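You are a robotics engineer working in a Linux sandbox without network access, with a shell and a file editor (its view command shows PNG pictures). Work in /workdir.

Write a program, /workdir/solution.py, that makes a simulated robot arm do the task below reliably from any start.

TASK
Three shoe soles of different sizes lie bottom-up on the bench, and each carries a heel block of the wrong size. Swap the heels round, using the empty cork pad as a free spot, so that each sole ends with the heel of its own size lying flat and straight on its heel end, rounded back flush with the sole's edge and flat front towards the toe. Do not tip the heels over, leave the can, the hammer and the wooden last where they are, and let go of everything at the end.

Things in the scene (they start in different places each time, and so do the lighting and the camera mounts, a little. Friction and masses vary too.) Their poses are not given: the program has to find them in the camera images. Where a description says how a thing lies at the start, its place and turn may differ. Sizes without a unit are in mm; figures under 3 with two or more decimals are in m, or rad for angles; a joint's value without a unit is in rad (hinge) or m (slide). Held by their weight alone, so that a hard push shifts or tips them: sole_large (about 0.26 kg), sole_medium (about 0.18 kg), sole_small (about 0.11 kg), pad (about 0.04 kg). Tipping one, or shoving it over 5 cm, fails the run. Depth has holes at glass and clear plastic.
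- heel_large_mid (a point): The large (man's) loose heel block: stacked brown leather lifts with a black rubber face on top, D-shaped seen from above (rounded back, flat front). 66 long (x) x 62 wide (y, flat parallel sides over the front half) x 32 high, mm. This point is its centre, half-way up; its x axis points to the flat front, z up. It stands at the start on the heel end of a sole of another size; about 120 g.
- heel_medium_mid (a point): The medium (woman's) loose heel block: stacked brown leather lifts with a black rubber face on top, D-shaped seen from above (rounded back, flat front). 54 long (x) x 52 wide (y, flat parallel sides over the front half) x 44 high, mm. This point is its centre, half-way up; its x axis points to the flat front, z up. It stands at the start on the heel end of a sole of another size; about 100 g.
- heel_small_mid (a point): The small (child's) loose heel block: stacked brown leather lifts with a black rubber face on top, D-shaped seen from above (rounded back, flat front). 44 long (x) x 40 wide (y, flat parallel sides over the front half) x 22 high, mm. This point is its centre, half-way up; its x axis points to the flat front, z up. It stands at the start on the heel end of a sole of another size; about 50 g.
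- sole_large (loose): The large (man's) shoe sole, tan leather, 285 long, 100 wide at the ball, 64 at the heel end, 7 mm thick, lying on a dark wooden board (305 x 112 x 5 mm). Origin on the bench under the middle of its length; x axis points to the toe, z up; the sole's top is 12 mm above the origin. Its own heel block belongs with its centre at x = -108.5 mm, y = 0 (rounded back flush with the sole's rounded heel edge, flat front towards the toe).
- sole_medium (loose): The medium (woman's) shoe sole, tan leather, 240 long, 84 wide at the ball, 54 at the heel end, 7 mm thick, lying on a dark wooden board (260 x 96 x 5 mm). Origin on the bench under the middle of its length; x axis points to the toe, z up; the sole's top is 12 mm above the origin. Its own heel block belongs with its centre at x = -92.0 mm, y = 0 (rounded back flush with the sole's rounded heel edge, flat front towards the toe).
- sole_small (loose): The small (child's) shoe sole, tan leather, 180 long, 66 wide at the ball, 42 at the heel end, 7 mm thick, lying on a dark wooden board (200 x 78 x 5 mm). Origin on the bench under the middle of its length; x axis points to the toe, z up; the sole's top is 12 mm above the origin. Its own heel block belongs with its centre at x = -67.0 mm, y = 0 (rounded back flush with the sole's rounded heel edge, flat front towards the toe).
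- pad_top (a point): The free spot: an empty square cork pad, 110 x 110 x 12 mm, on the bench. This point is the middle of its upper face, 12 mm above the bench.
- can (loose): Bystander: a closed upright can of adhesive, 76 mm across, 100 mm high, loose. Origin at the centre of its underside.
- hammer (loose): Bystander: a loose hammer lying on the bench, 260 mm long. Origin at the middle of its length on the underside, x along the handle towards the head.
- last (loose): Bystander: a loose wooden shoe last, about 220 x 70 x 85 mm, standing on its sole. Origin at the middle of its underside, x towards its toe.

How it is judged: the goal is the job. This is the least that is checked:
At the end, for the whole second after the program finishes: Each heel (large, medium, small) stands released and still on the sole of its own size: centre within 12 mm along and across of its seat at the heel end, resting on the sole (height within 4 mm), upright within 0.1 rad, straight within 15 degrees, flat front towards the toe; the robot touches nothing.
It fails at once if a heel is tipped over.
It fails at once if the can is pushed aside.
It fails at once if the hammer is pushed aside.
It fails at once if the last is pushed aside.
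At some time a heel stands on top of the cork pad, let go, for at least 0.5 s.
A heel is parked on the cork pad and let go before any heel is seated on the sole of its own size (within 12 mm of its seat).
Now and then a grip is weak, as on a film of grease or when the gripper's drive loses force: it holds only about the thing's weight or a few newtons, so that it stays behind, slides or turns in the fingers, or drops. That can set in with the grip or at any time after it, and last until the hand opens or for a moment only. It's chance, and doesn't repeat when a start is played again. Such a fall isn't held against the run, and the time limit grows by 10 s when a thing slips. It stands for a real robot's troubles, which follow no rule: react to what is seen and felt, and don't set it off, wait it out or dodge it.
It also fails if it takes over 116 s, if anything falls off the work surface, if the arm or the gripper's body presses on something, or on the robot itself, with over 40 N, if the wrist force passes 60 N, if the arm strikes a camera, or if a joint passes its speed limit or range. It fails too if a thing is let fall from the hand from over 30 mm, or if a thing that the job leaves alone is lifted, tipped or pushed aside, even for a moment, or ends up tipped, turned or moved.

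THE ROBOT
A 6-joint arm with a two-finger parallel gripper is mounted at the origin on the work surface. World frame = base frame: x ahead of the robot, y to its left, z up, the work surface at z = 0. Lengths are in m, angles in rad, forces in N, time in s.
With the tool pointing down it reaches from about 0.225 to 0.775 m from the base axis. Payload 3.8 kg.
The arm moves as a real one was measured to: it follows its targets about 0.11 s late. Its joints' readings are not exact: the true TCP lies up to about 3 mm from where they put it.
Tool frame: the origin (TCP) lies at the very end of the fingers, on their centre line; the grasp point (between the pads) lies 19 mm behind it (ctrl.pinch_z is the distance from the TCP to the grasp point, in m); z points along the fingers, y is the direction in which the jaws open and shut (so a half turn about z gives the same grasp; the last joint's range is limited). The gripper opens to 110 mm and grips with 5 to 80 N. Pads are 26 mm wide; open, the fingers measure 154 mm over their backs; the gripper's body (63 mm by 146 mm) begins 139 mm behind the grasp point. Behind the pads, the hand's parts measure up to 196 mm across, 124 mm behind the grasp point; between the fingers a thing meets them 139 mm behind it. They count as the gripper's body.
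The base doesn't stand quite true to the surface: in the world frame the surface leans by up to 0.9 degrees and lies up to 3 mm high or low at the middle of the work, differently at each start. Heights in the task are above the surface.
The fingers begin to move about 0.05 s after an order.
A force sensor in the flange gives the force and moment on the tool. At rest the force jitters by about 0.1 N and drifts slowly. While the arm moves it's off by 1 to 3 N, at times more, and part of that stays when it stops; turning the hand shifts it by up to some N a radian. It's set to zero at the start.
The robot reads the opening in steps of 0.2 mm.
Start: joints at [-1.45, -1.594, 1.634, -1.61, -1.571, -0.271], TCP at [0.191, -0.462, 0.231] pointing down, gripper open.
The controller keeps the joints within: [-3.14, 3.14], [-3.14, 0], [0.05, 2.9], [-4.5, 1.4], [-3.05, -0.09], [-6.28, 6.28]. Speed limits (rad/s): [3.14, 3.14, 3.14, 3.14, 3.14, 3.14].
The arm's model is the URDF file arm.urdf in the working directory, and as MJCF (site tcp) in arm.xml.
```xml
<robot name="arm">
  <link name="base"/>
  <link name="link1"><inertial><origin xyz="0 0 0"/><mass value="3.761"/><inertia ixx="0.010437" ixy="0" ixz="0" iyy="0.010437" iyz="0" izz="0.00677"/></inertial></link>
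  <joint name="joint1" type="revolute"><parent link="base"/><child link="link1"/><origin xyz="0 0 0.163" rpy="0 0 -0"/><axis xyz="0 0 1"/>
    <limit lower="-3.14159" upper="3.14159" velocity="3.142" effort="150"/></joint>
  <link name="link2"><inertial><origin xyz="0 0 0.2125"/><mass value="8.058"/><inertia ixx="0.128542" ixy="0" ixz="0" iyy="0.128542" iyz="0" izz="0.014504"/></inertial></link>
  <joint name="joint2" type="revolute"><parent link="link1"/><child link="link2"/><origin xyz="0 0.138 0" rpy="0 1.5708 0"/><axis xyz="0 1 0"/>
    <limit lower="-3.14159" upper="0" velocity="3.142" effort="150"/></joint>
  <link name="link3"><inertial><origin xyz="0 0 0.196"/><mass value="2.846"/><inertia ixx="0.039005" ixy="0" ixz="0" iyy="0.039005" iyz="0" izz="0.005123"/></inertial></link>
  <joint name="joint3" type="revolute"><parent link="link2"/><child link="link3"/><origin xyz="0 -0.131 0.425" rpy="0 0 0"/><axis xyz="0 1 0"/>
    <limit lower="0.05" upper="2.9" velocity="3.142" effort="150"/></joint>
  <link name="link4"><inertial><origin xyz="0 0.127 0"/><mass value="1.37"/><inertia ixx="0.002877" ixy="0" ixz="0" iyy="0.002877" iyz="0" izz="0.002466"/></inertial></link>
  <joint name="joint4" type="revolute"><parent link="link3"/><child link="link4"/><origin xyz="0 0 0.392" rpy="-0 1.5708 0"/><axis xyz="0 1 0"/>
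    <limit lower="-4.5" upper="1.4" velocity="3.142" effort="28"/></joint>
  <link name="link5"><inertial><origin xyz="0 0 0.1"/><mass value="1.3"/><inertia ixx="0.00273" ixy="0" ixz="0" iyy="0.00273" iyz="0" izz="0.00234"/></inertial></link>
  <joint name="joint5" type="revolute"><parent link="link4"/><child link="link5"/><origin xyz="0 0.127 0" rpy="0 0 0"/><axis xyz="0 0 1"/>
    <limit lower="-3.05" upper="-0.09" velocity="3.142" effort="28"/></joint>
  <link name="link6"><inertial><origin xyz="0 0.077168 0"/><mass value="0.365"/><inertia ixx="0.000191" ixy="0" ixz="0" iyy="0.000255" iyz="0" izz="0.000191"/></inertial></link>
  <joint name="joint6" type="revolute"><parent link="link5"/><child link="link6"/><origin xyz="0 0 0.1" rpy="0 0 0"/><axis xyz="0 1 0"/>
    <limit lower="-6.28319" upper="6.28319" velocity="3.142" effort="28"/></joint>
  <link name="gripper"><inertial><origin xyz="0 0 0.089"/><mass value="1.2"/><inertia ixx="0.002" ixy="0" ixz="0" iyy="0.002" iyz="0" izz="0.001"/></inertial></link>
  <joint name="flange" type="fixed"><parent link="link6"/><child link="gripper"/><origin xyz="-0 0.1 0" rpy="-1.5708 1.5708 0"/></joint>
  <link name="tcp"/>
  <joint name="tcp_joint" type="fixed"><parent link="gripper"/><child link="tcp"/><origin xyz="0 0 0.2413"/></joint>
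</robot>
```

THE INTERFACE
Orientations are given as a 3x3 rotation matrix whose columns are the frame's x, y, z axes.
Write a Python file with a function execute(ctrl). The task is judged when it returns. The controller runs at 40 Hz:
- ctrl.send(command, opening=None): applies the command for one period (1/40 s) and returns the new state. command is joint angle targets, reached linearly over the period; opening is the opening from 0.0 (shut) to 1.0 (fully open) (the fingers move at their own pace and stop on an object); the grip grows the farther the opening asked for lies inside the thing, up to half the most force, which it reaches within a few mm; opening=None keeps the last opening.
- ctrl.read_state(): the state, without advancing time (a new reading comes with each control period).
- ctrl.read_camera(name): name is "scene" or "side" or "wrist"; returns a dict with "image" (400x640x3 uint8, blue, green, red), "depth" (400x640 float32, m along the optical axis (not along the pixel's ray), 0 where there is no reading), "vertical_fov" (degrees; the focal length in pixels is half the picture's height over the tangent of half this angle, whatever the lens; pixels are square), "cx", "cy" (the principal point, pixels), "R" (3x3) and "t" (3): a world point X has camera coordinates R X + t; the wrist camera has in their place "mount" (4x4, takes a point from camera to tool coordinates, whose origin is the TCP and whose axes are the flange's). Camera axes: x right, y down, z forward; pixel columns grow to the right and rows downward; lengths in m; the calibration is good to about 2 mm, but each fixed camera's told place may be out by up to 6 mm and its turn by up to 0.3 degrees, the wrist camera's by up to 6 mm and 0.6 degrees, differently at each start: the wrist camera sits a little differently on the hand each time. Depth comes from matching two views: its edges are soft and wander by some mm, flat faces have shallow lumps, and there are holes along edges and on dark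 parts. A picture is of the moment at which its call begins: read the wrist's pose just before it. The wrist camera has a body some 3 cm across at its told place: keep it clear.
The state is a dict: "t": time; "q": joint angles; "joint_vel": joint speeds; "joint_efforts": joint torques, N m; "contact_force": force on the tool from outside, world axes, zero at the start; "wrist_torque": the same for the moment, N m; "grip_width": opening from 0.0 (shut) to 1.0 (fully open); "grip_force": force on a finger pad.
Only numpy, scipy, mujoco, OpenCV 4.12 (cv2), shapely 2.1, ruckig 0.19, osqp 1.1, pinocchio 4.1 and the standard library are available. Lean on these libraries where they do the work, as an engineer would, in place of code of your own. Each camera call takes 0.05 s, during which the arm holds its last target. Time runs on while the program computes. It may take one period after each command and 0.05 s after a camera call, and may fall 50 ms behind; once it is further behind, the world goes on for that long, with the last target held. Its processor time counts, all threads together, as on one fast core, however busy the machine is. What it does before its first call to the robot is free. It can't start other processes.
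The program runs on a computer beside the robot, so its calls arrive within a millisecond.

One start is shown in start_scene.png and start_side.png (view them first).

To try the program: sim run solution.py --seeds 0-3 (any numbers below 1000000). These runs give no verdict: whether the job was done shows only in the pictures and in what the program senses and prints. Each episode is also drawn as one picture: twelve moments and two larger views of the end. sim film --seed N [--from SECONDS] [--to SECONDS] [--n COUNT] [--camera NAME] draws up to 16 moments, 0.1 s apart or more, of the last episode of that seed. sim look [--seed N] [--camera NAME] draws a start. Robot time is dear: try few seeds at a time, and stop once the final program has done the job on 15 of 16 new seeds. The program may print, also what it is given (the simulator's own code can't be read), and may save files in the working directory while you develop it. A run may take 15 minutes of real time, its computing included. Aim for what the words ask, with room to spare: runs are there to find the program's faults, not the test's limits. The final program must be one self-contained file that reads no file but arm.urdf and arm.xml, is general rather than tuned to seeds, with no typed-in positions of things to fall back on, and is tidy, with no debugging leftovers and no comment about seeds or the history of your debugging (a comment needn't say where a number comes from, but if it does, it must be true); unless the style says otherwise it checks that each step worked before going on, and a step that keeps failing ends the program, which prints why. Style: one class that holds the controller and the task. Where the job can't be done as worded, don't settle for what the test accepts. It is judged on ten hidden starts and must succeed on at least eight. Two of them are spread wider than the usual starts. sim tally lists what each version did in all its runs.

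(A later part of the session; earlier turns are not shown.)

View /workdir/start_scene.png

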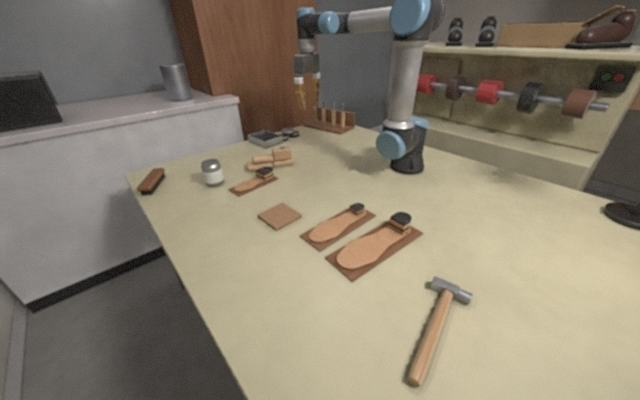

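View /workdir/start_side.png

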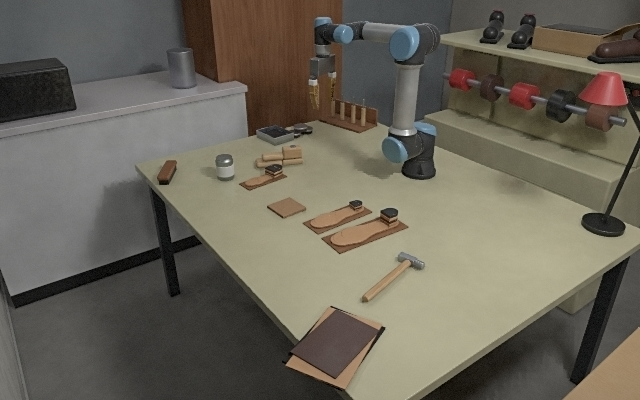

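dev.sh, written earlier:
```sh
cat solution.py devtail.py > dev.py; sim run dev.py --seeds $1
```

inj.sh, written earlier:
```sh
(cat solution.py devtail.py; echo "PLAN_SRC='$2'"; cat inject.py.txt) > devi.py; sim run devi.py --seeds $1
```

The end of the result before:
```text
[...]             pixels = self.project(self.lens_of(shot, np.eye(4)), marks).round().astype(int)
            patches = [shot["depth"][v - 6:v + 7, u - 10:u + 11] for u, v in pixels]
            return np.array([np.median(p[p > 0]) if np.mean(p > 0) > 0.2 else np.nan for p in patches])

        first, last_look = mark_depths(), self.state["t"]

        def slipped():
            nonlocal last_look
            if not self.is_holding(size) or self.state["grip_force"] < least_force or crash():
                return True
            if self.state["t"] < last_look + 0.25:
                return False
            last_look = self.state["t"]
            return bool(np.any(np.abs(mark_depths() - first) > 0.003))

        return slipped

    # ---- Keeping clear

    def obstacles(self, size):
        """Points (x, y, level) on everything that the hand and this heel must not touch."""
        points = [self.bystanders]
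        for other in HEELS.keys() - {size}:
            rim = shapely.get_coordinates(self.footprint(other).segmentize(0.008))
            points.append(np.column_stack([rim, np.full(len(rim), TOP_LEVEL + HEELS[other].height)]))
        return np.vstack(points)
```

```bash
cd /workdir; sim run solution.py --seeds 100-103 | grep -v "carries\|moving the"; sim run solution.py --seeds 104-107 | grep -v "moving the\|sole carries the \(small\|large\)"
```

```text
seed 100: ran (61.27 s, 0.59 s of it while the program computed)
  peaks (forces smoothed over 0.04 s; joint_speed as a share of its limit): {'wrist_N': 7.65, 'joint_speed': 0.44}
  printed:
      11.8 s  the grip is weak, 2 N
      34.1 s  the medium heel is +0.2 mm along, -0.5 mm across and -0.6 degrees from its seat
      47.4 s  the large heel is +0.4 mm along, +0.2 mm across and +0.0 degrees from its seat
      59.9 s  the small heel is -0.3 mm along, -0.2 mm across and +0.5 degrees from its seat
      59.9 s  all three heels are seated
seed 101: ran (61.79 s, 0.87 s of it while the program computed)
  peaks (forces smoothed over 0.04 s; joint_speed as a share of its limit): {'wrist_N': 6.02, 'joint_speed': 0.44}
  printed:
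      32.4 s  the medium heel is +0.1 mm along, +0.1 mm across and +0.2 degrees from its seat
      36.0 s  the grip is weak, 8 N
      48.7 s  the large heel is +0.2 mm along, +0.3 mm across and -0.1 degrees from its seat
      60.4 s  the small heel is -0.7 mm along, +0.1 mm across and -0.1 degrees from its seat
      60.4 s  all three heels are seated
seed 102: ran (54.35 s, 0.9 s of it while the program computed)
  peaks (forces smoothed over 0.04 s; joint_speed as a share of its limit): {'wrist_N': 6.47, 'joint_speed': 0.44}
  printed:
      29.6 s  the medium heel is +0.3 mm along, +0.1 mm across and +0.2 degrees from its seat
      39.8 s  the large heel is +0.4 mm along, +0.1 mm across and -0.1 degrees from its seat
      53.0 s  the small heel is +0.0 mm along, -0.3 mm across and +0.5 degrees from its seat
      53.0 s  all three heels are seated
seed 103: ran (61.68 s, 1.15 s of it while the program computed)
  peaks (forces smoothed over 0.04 s; joint_speed as a share of its limit): {'wrist_N': 9.87, 'joint_speed': 0.44}
  printed:
      25.4 s  the grip is weak, 12 N
      37.5 s  the medium heel is +0.1 mm along, -0.1 mm across and +0.0 degrees from its seat
      49.4 s  the large heel is +0.0 mm along, -0.0 mm across and -0.3 degrees from its seat
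      60.2 s  the small heel is +0.1 mm along, -0.1 mm across and +0.5 degrees from its seat
      60.2 s  all three heels are seated
seed 100 drawn, picture: /workdir/pics/film_25_100.png
seed 101 drawn, picture: /workdir/pics/film_25_101.png
seed 102 drawn, picture: /workdir/pics/film_25_102.png
seed 103 drawn, picture: /workdir/pics/film_25_103.png
4 run
seed 104: ran (60.3 s, 1.27 s of it while the program computed)
  peaks (forces smoothed over 0.04 s; joint_speed as a share of its limit): {'wrist_N': 7.79, 'joint_speed': 0.44}
  printed:
       7.9 s  the large sole carries the medium heel
      36.2 s  the medium heel is +0.2 mm along, +0.2 mm across and +0.2 degrees from its seat
      46.1 s  the large heel is +0.2 mm along, -0.1 mm across and +0.2 degrees from its seat
      59.0 s  the small heel is +0.6 mm along, +0.1 mm across and -0.0 degrees from its seat
      59.0 s  all three heels are seated
seed 105: ran (54.16 s, 0.68 s of it while the program computed)
  peaks (forces smoothed over 0.04 s; joint_speed as a share of its limit): {'wrist_N': 7.03, 'joint_speed': 0.44}
  printed:
       7.8 s  the large sole carries the medium heel
      32.0 s  the medium heel is -0.0 mm along, +0.3 mm across and +0.1 degrees from its seat
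      43.1 s  the large heel is +0.2 mm along, +0.2 mm across and +0.0 degrees from its seat
      52.8 s  the small heel is -0.1 mm along, -0.1 mm across and +0.2 degrees from its seat
      52.8 s  all three heels are seated
seed 106: ran (58.64 s, 0.67 s of it while the program computed)
  peaks (forces smoothed over 0.04 s; joint_speed as a share of its limit): {'wrist_N': 7.19, 'joint_speed': 0.44}
  printed:
       8.0 s  the large sole carries the medium heel
      35.4 s  the medium heel is +0.5 mm along, +0.3 mm across and -1.0 degrees from its seat
      45.4 s  the large heel is -0.1 mm along, +0.1 mm across and -0.8 degrees from its seat
      57.3 s  the small heel is +0.4 mm along, -0.1 mm across and +0.2 degrees from its seat
      57.3 s  all three heels are seated
seed 107: ran (55.69 s, 0.57 s of it while the program computed)
  peaks (forces smoothed over 0.04 s; joint_speed as a share of its limit): {'wrist_N': 8.42, 'joint_speed': 0.44}
  printed:
       7.8 s  the large sole carries the medium heel
      32.8 s  the medium heel is -0.1 mm along, -0.0 mm across and +0.1 degrees from its seat
      44.7 s  the large heel is -0.1 mm along, +0.3 mm across and +0.3 degrees from its seat
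      54.3 s  the small heel is +0.5 mm along, +0.0 mm across and +0.1 degrees from its seat
      54.3 s  all three heels are seated
seed 104 drawn, picture: /workdir/pics/film_29_104.png
seed 105 drawn, picture: /workdir/pics/film_29_105.png
seed 106 drawn, picture: /workdir/pics/film_29_106.png
seed 107 drawn, picture: /workdir/pics/film_29_107.png
4 run
```

```bash
cd /workdir; sim run solution.py --seeds 108-111 | grep -v "carries\|moving the"; sim run solution.py --seeds 112-115 | grep -v "moving the\|carries"; python - <<'E'
import cv2,glob,numpy as np
for k,r in enumerate((range(100,108),range(108,116))):
    im=[cv2.imread(glob.glob(f'pics/film_*_{s}.png')[0])[675:] for s in r]
    cv2.imwrite(f'pics/end{k}.png',cv2.resize(np.vstack([np.hstack(im[i:i+2]) for i in range(0,8,2)]),None,fx=.83,fy=.83,interpolation=cv2.INTER_AREA))
E
sim tally
```

View /workdir/pics/end0.png

View /workdir/pics/end1.png

```text
seed 108: ran (53.93 s, 0.82 s of it while the program computed)
  peaks (forces smoothed over 0.04 s; joint_speed as a share of its limit): {'wrist_N': 7.16, 'joint_speed': 0.44}
  printed:
      30.1 s  the medium heel is +0.3 mm along, -0.2 mm across and -0.3 degrees from its seat
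      41.8 s  the large heel is +0.2 mm along, -0.1 mm across and +0.3 degrees from its seat
      52.6 s  the small heel is -0.7 mm along, +0.2 mm across and -0.0 degrees from its seat
      52.6 s  all three heels are seated
seed 109: ran (54.83 s, 0.83 s of it while the program computed)
  peaks (forces smoothed over 0.04 s; joint_speed as a share of its limit): {'wrist_N': 7.7, 'joint_speed': 0.44}
  printed:
      30.9 s  the medium heel is +0.0 mm along, -0.2 mm across and -0.0 degrees from its seat
      42.9 s  the large heel is -0.3 mm along, +0.0 mm across and -0.1 degrees from its seat
      53.5 s  the small heel is +0.4 mm along, -0.4 mm across and -0.2 degrees from its seat
      53.5 s  all three heels are seated
seed 110: ran (56.48 s, 0.95 s of it while the program computed)
  peaks (forces smoothed over 0.04 s; joint_speed as a share of its limit): {'wrist_N': 6.41, 'joint_speed': 0.44}
  printed:
      30.0 s  the medium heel is +0.3 mm along, +0.1 mm across and -0.1 degrees from its seat
      40.5 s  the large heel is -0.0 mm along, -0.0 mm across and -0.1 degrees from its seat
      55.1 s  the small heel is +0.4 mm along, +0.0 mm across and +0.5 degrees from its seat
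      55.1 s  all three heels are seated
seed 111: ran (51.38 s, 0.8 s of it while the program computed)
  peaks (forces smoothed over 0.04 s; joint_speed as a share of its limit): {'wrist_N': 7.11, 'joint_speed': 0.44}
  printed:
      30.4 s  the medium heel is +0.3 mm along, +0.3 mm across and -0.3 degrees from its seat
      40.3 s  the large heel is +0.2 mm along, -0.1 mm across and +0.1 degrees from its seat
      50.0 s  the small heel is +0.0 mm along, +0.0 mm across and +0.7 degrees from its seat
      50.0 s  all three heels are seated
seed 108 drawn, picture: /workdir/pics/film_33_108.png
seed 109 drawn, picture: /workdir/pics/film_33_109.png
seed 110 drawn, picture: /workdir/pics/film_33_110.png
seed 111 drawn, picture: /workdir/pics/film_33_111.png
4 run
seed 112: ran (52.77 s, 0.92 s of it while the program computed)
  peaks (forces smoothed over 0.04 s; joint_speed as a share of its limit): {'wrist_N': 7.76, 'joint_speed': 0.44}
  printed:
      28.7 s  the medium heel is +0.6 mm along, +0.2 mm across and +0.2 degrees from its seat
      38.8 s  the large heel is -0.1 mm along, -0.2 mm across and +0.2 degrees from its seat
      51.4 s  the small heel is +0.2 mm along, -0.1 mm across and +0.2 degrees from its seat
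      51.4 s  all three heels are seated
seed 113: ran (54.73 s, 0.98 s of it while the program computed)
  peaks (forces smoothed over 0.04 s; joint_speed as a share of its limit): {'wrist_N': 7.04, 'joint_speed': 0.44}
  printed:
      33.3 s  the medium heel is +0.2 mm along, -0.2 mm across and -0.0 degrees from its seat
      43.7 s  the large heel is +0.1 mm along, -0.3 mm across and -0.1 degrees from its seat
      53.4 s  the small heel is +0.3 mm along, -0.1 mm across and +0.7 degrees from its seat
      53.4 s  all three heels are seated
seed 114: ran (54.58 s, 0.82 s of it while the program computed)
  peaks (forces smoothed over 0.04 s; joint_speed as a share of its limit): {'wrist_N': 7.81, 'joint_speed': 0.47}
  printed:
      30.9 s  the medium heel is +0.1 mm along, +0.5 mm across and +0.2 degrees from its seat
      38.0 s  the large heel's grip was disturbed on the way
      40.6 s  felt no firm touch while setting the heel down
      53.2 s  the small heel is +0.4 mm along, -0.2 mm across and -0.6 degrees from its seat
      53.2 s  all three heels are seated
seed 115: ran (59.11 s, 0.83 s of it while the program computed)
  peaks (forces smoothed over 0.04 s; joint_speed as a share of its limit): {'wrist_N': 6.75, 'joint_speed': 0.44}
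  printed:
      31.2 s  the medium heel is +0.3 mm along, +0.4 mm across and -0.3 degrees from its seat
      43.9 s  the large heel is -0.1 mm along, -0.0 mm across and +0.1 degrees from its seat
      57.7 s  the small heel is +0.4 mm along, +0.4 mm across and -0.3 degrees from its seat
      57.7 s  all three heels are seated
seed 112 drawn, picture: /workdir/pics/film_37_112.png
seed 113 drawn, picture: /workdir/pics/film_37_113.png
seed 114 drawn, picture: /workdir/pics/film_37_114.png
seed 115 drawn, picture: /workdir/pics/film_37_115.png
4 run
version 1, probe0.py: 1 runs, on seeds 8; peak wrist force 0 N, highest fall 0 mm, largest shift of a thing to be left alone 0 mm
version 2, probe1.py: 3 runs, on seeds 4,8,10; peak wrist force 3 N, highest fall 0 mm, largest shift of a thing to be left alone 0 mm
version 3, dev.py: 1 runs, on seeds 8; peak wrist force 7 N, highest fall 0 mm, largest shift of a thing to be left alone 0 mm
version 4, probe2.py: 2 runs, on seeds 4-5; peak wrist force 6 N, highest fall 0 mm, largest shift of a thing to be left alone 0 mm
version 5, dev.py: 5 runs, on seeds 0-3,10; peak wrist force 26 N, highest fall 35 mm, largest shift of a thing to be left alone 318 mm
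version 6, dev.py: 5 runs, on seeds 1,10-13; peak wrist force 9 N, highest fall 0 mm, largest shift of a thing to be left alone 0 mm
version 7, devi.py: 1 runs, on seeds 14; peak wrist force 5 N, highest fall 9 mm, largest shift of a thing to be left alone 0 mm
version 8, devi.py: 1 runs, on seeds 14; peak wrist force 6 N, highest fall 0 mm, largest shift of a thing to be left alone 0 mm
version 9, devi.py: 1 runs, on seeds 15; peak wrist force 7 N, highest fall 6 mm, largest shift of a thing to be left alone 0 mm
version 10, devi.py: 1 runs, on seeds 16; peak wrist force 7 N, highest fall 13 mm, largest shift of a thing to be left alone 0 mm
version 11, solution.py as it stands: 16 runs, on seeds 100-115; peak wrist force 10 N, highest fall 0 mm, largest shift of a thing to be left alone 0 mm
```

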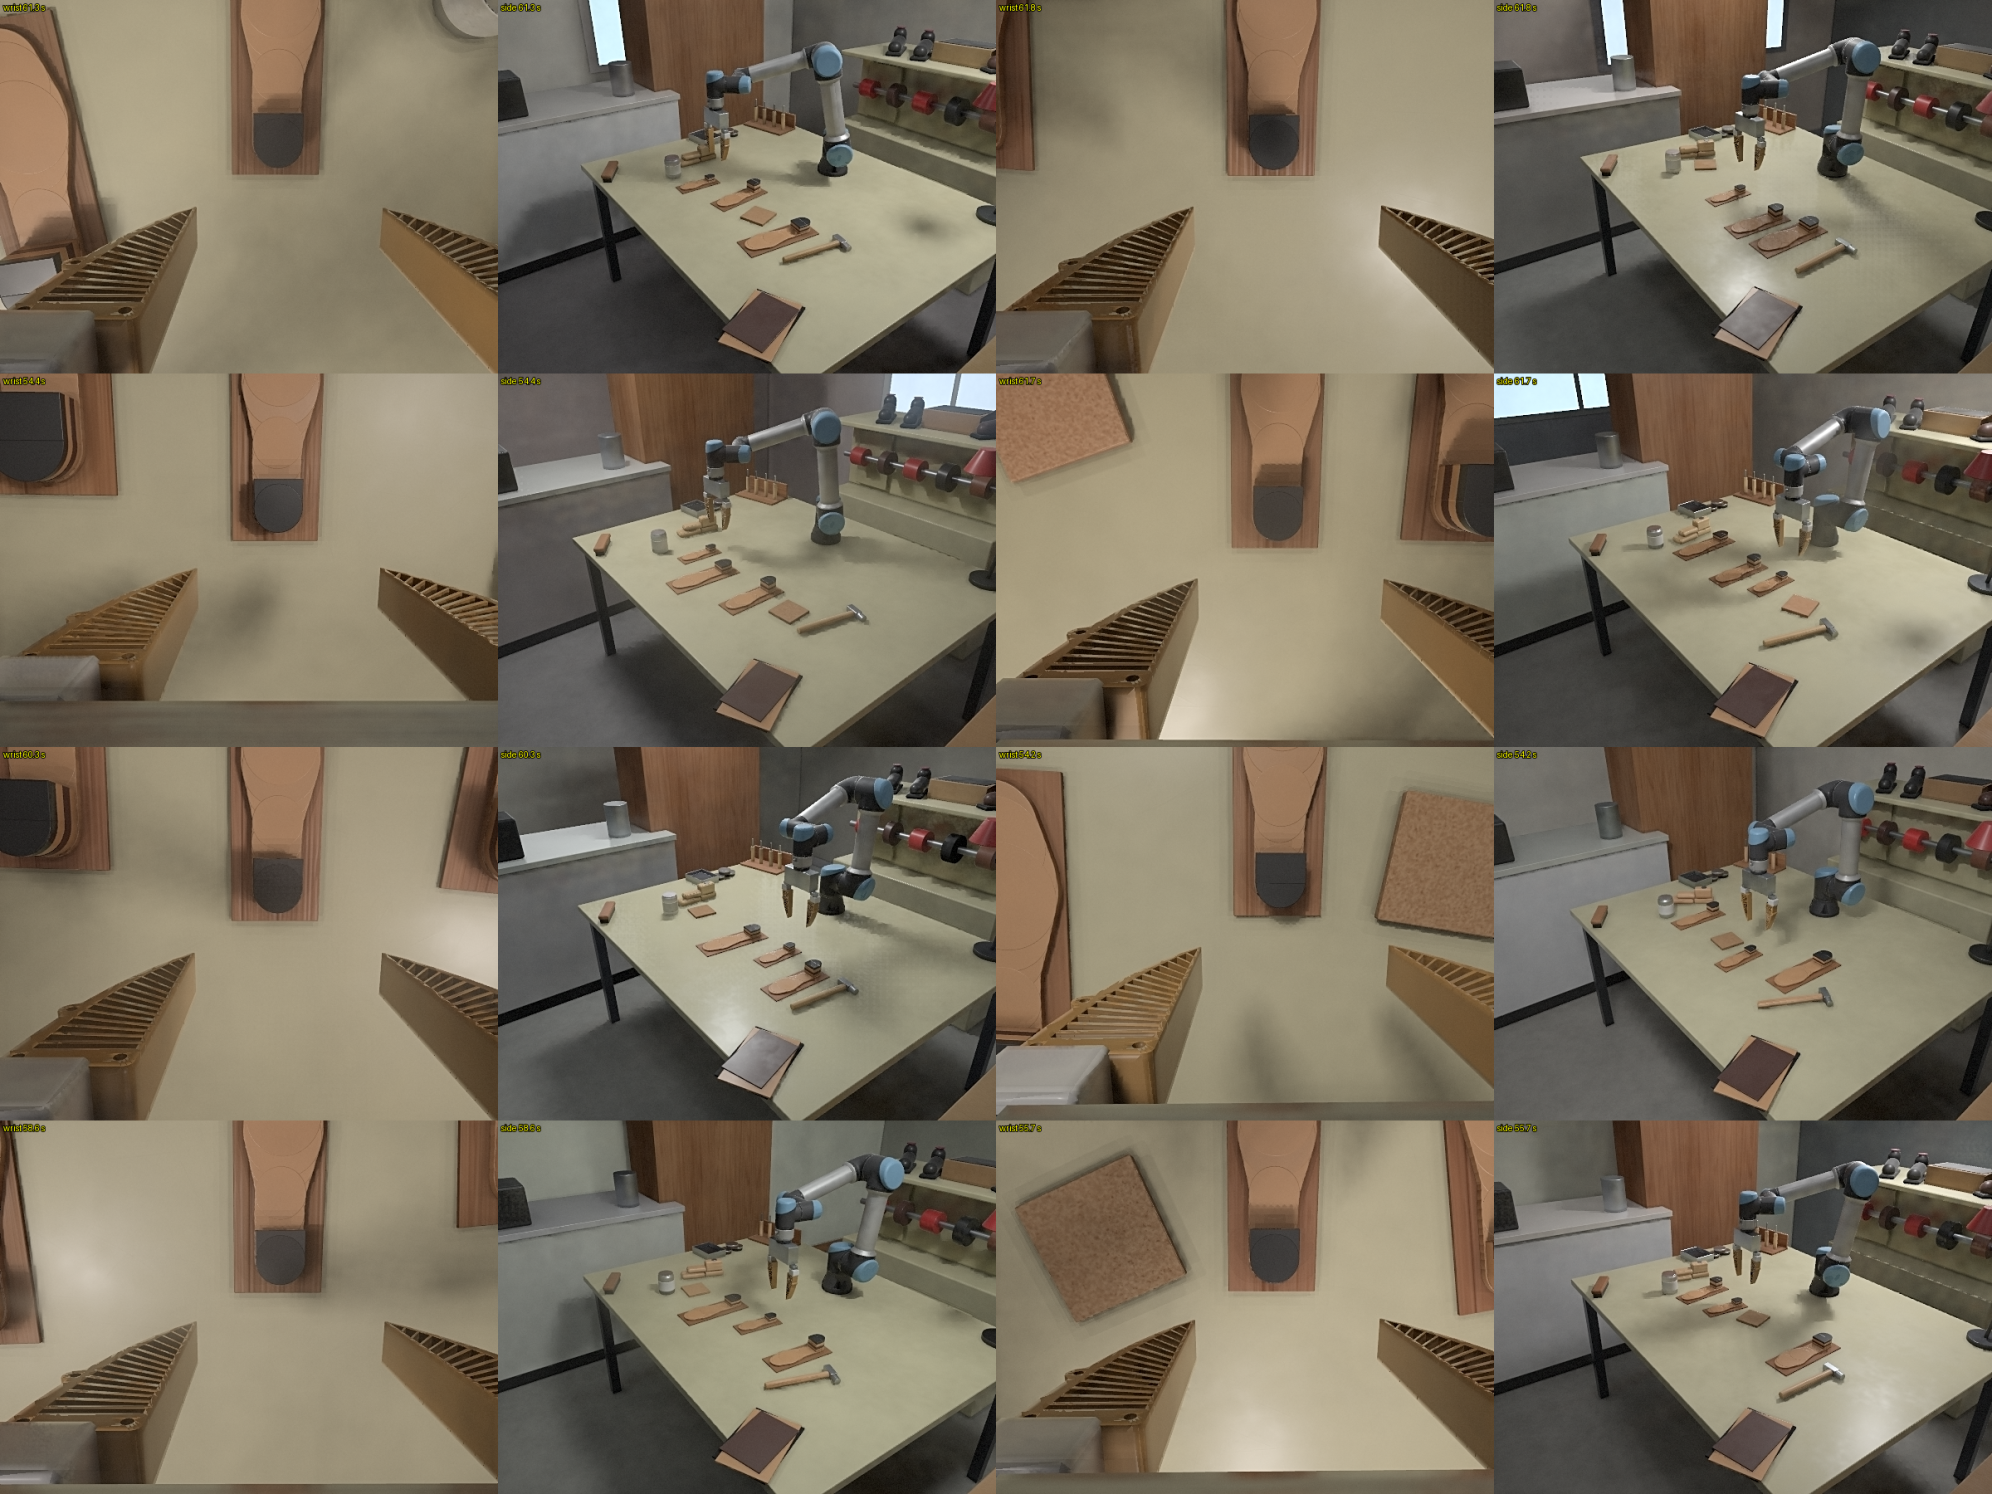

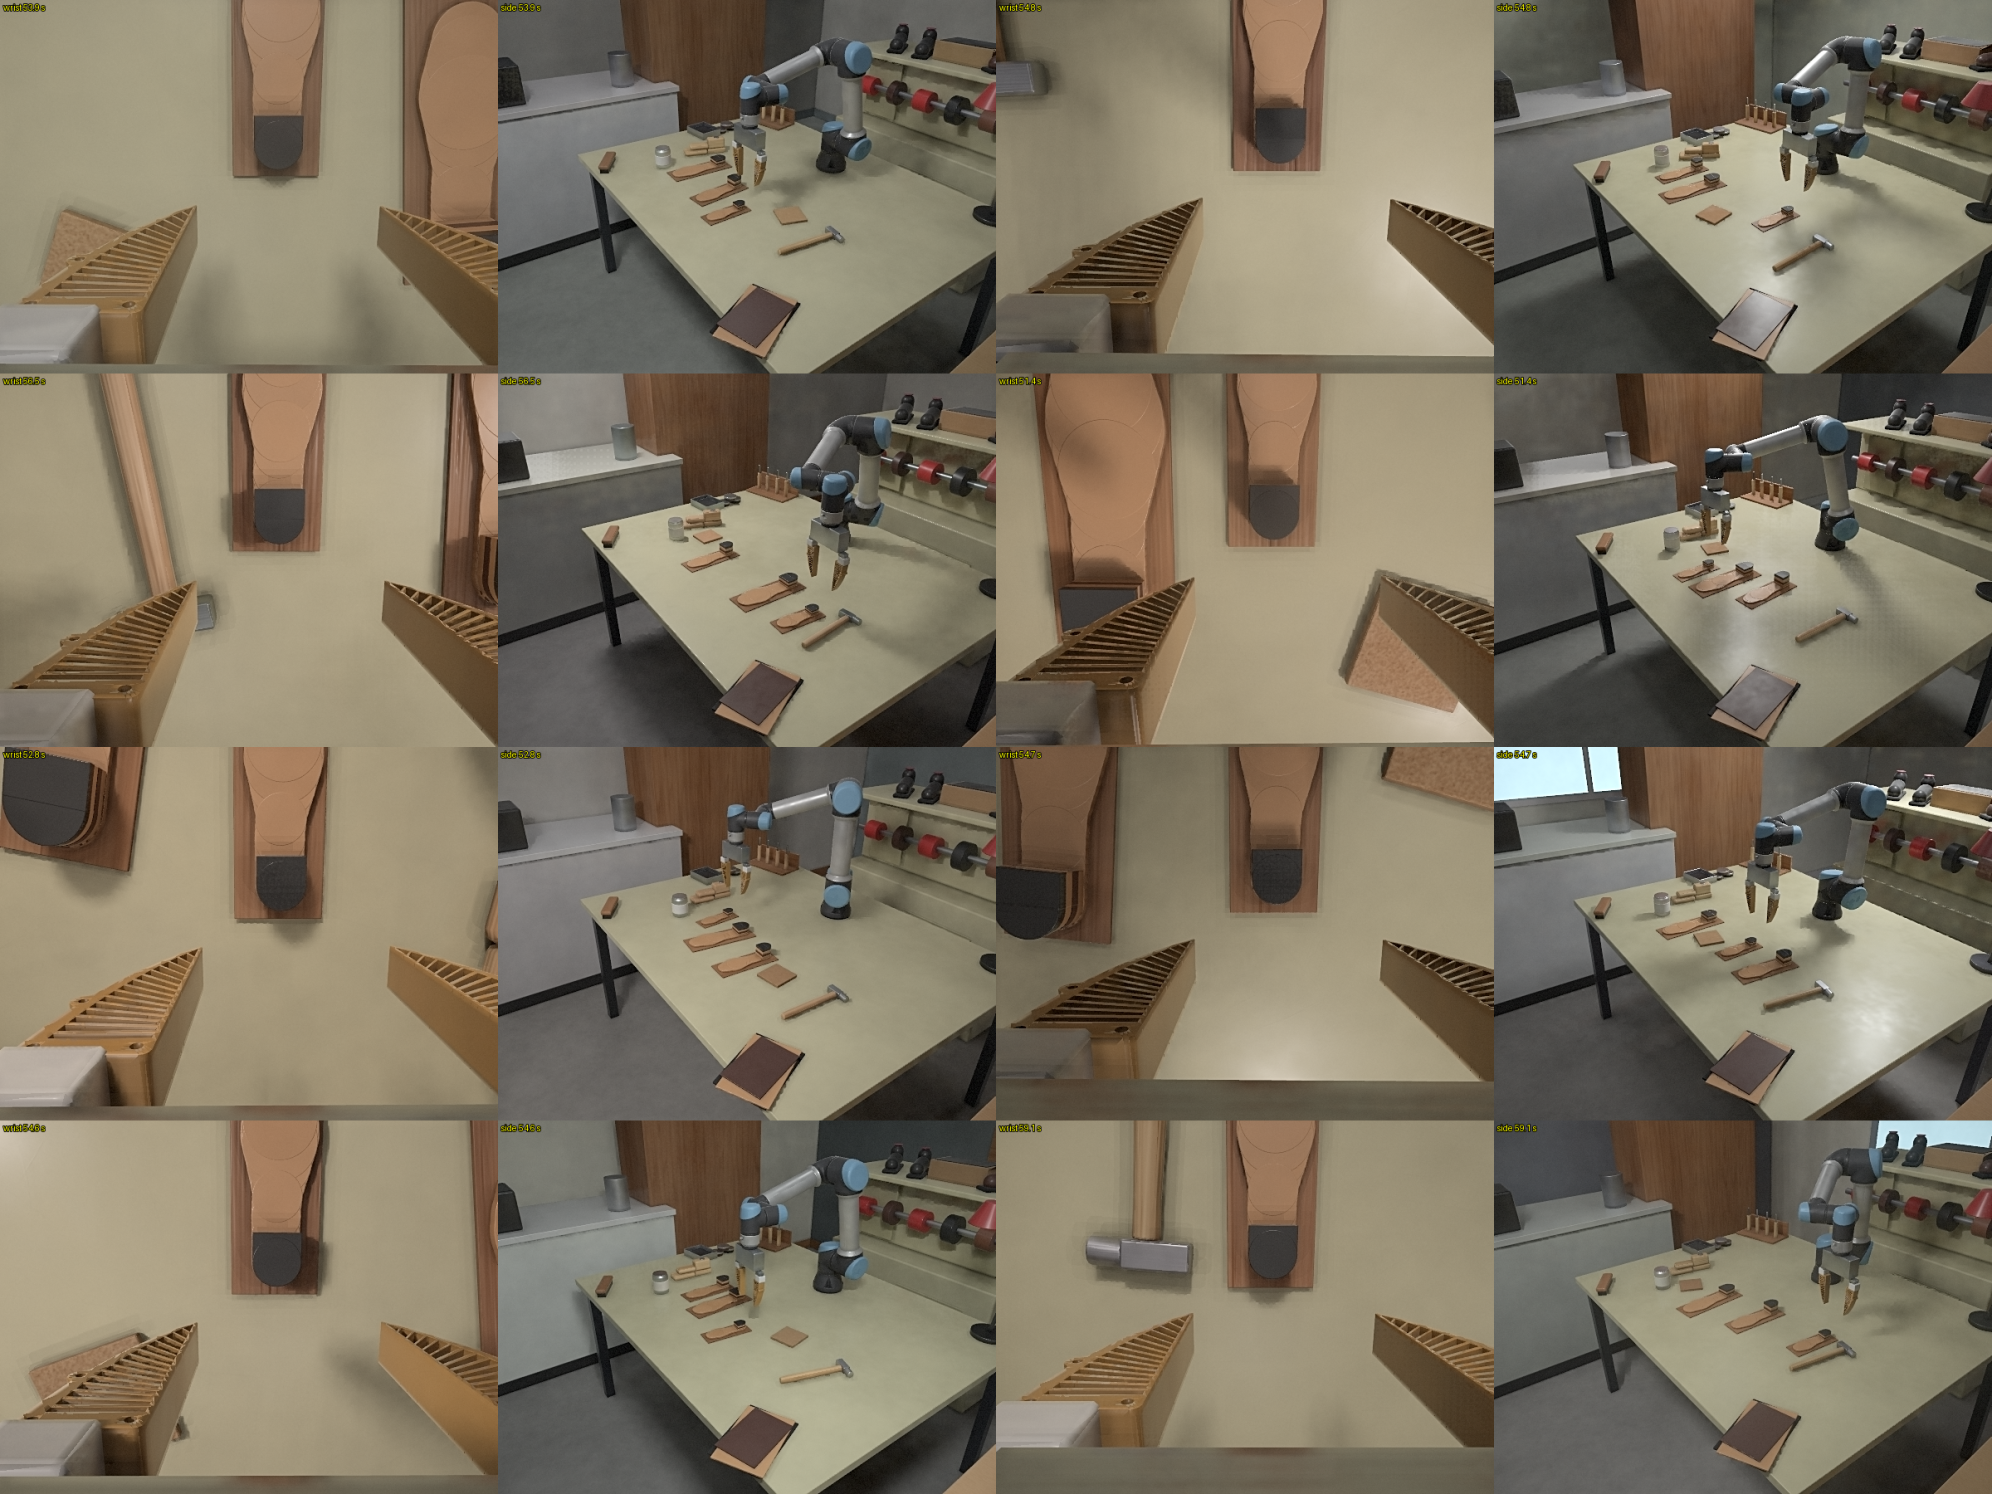

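```bash
cd /workdir; rm -rf data __pycache__ probe*.py dev*.py dev.sh inj.sh *.py.txt reg*.py replay*.py sol_dbg.py v1.py v2.py; ls; grep -n -i "seed\|debug\|pickle\|KLUM" solution.py; tail -12 solution.py; sim tally | tail -1
```

```text
arm.urdf
arm.xml
pics
solution.py
start_scene.png
start_side.png
        for self.gap in np.linspace(self.gap, gap, 2 + int(abs(gap - self.gap) / (0.07 * PERIOD))):
            self.wait(PERIOD)
        self.wait(0.15)
        self.settle()


def execute(ctrl):
    task = HeelSwap(ctrl)
    try:
        task.run()
    except RuntimeError as failure:
        task.say(f"stopped: {failure}")
version 11, solution.py as it stands: 16 runs, on seeds 100-115; peak wrist force 10 N, highest fall 0 mm, largest shift of a thing to be left alone 0 mm
```

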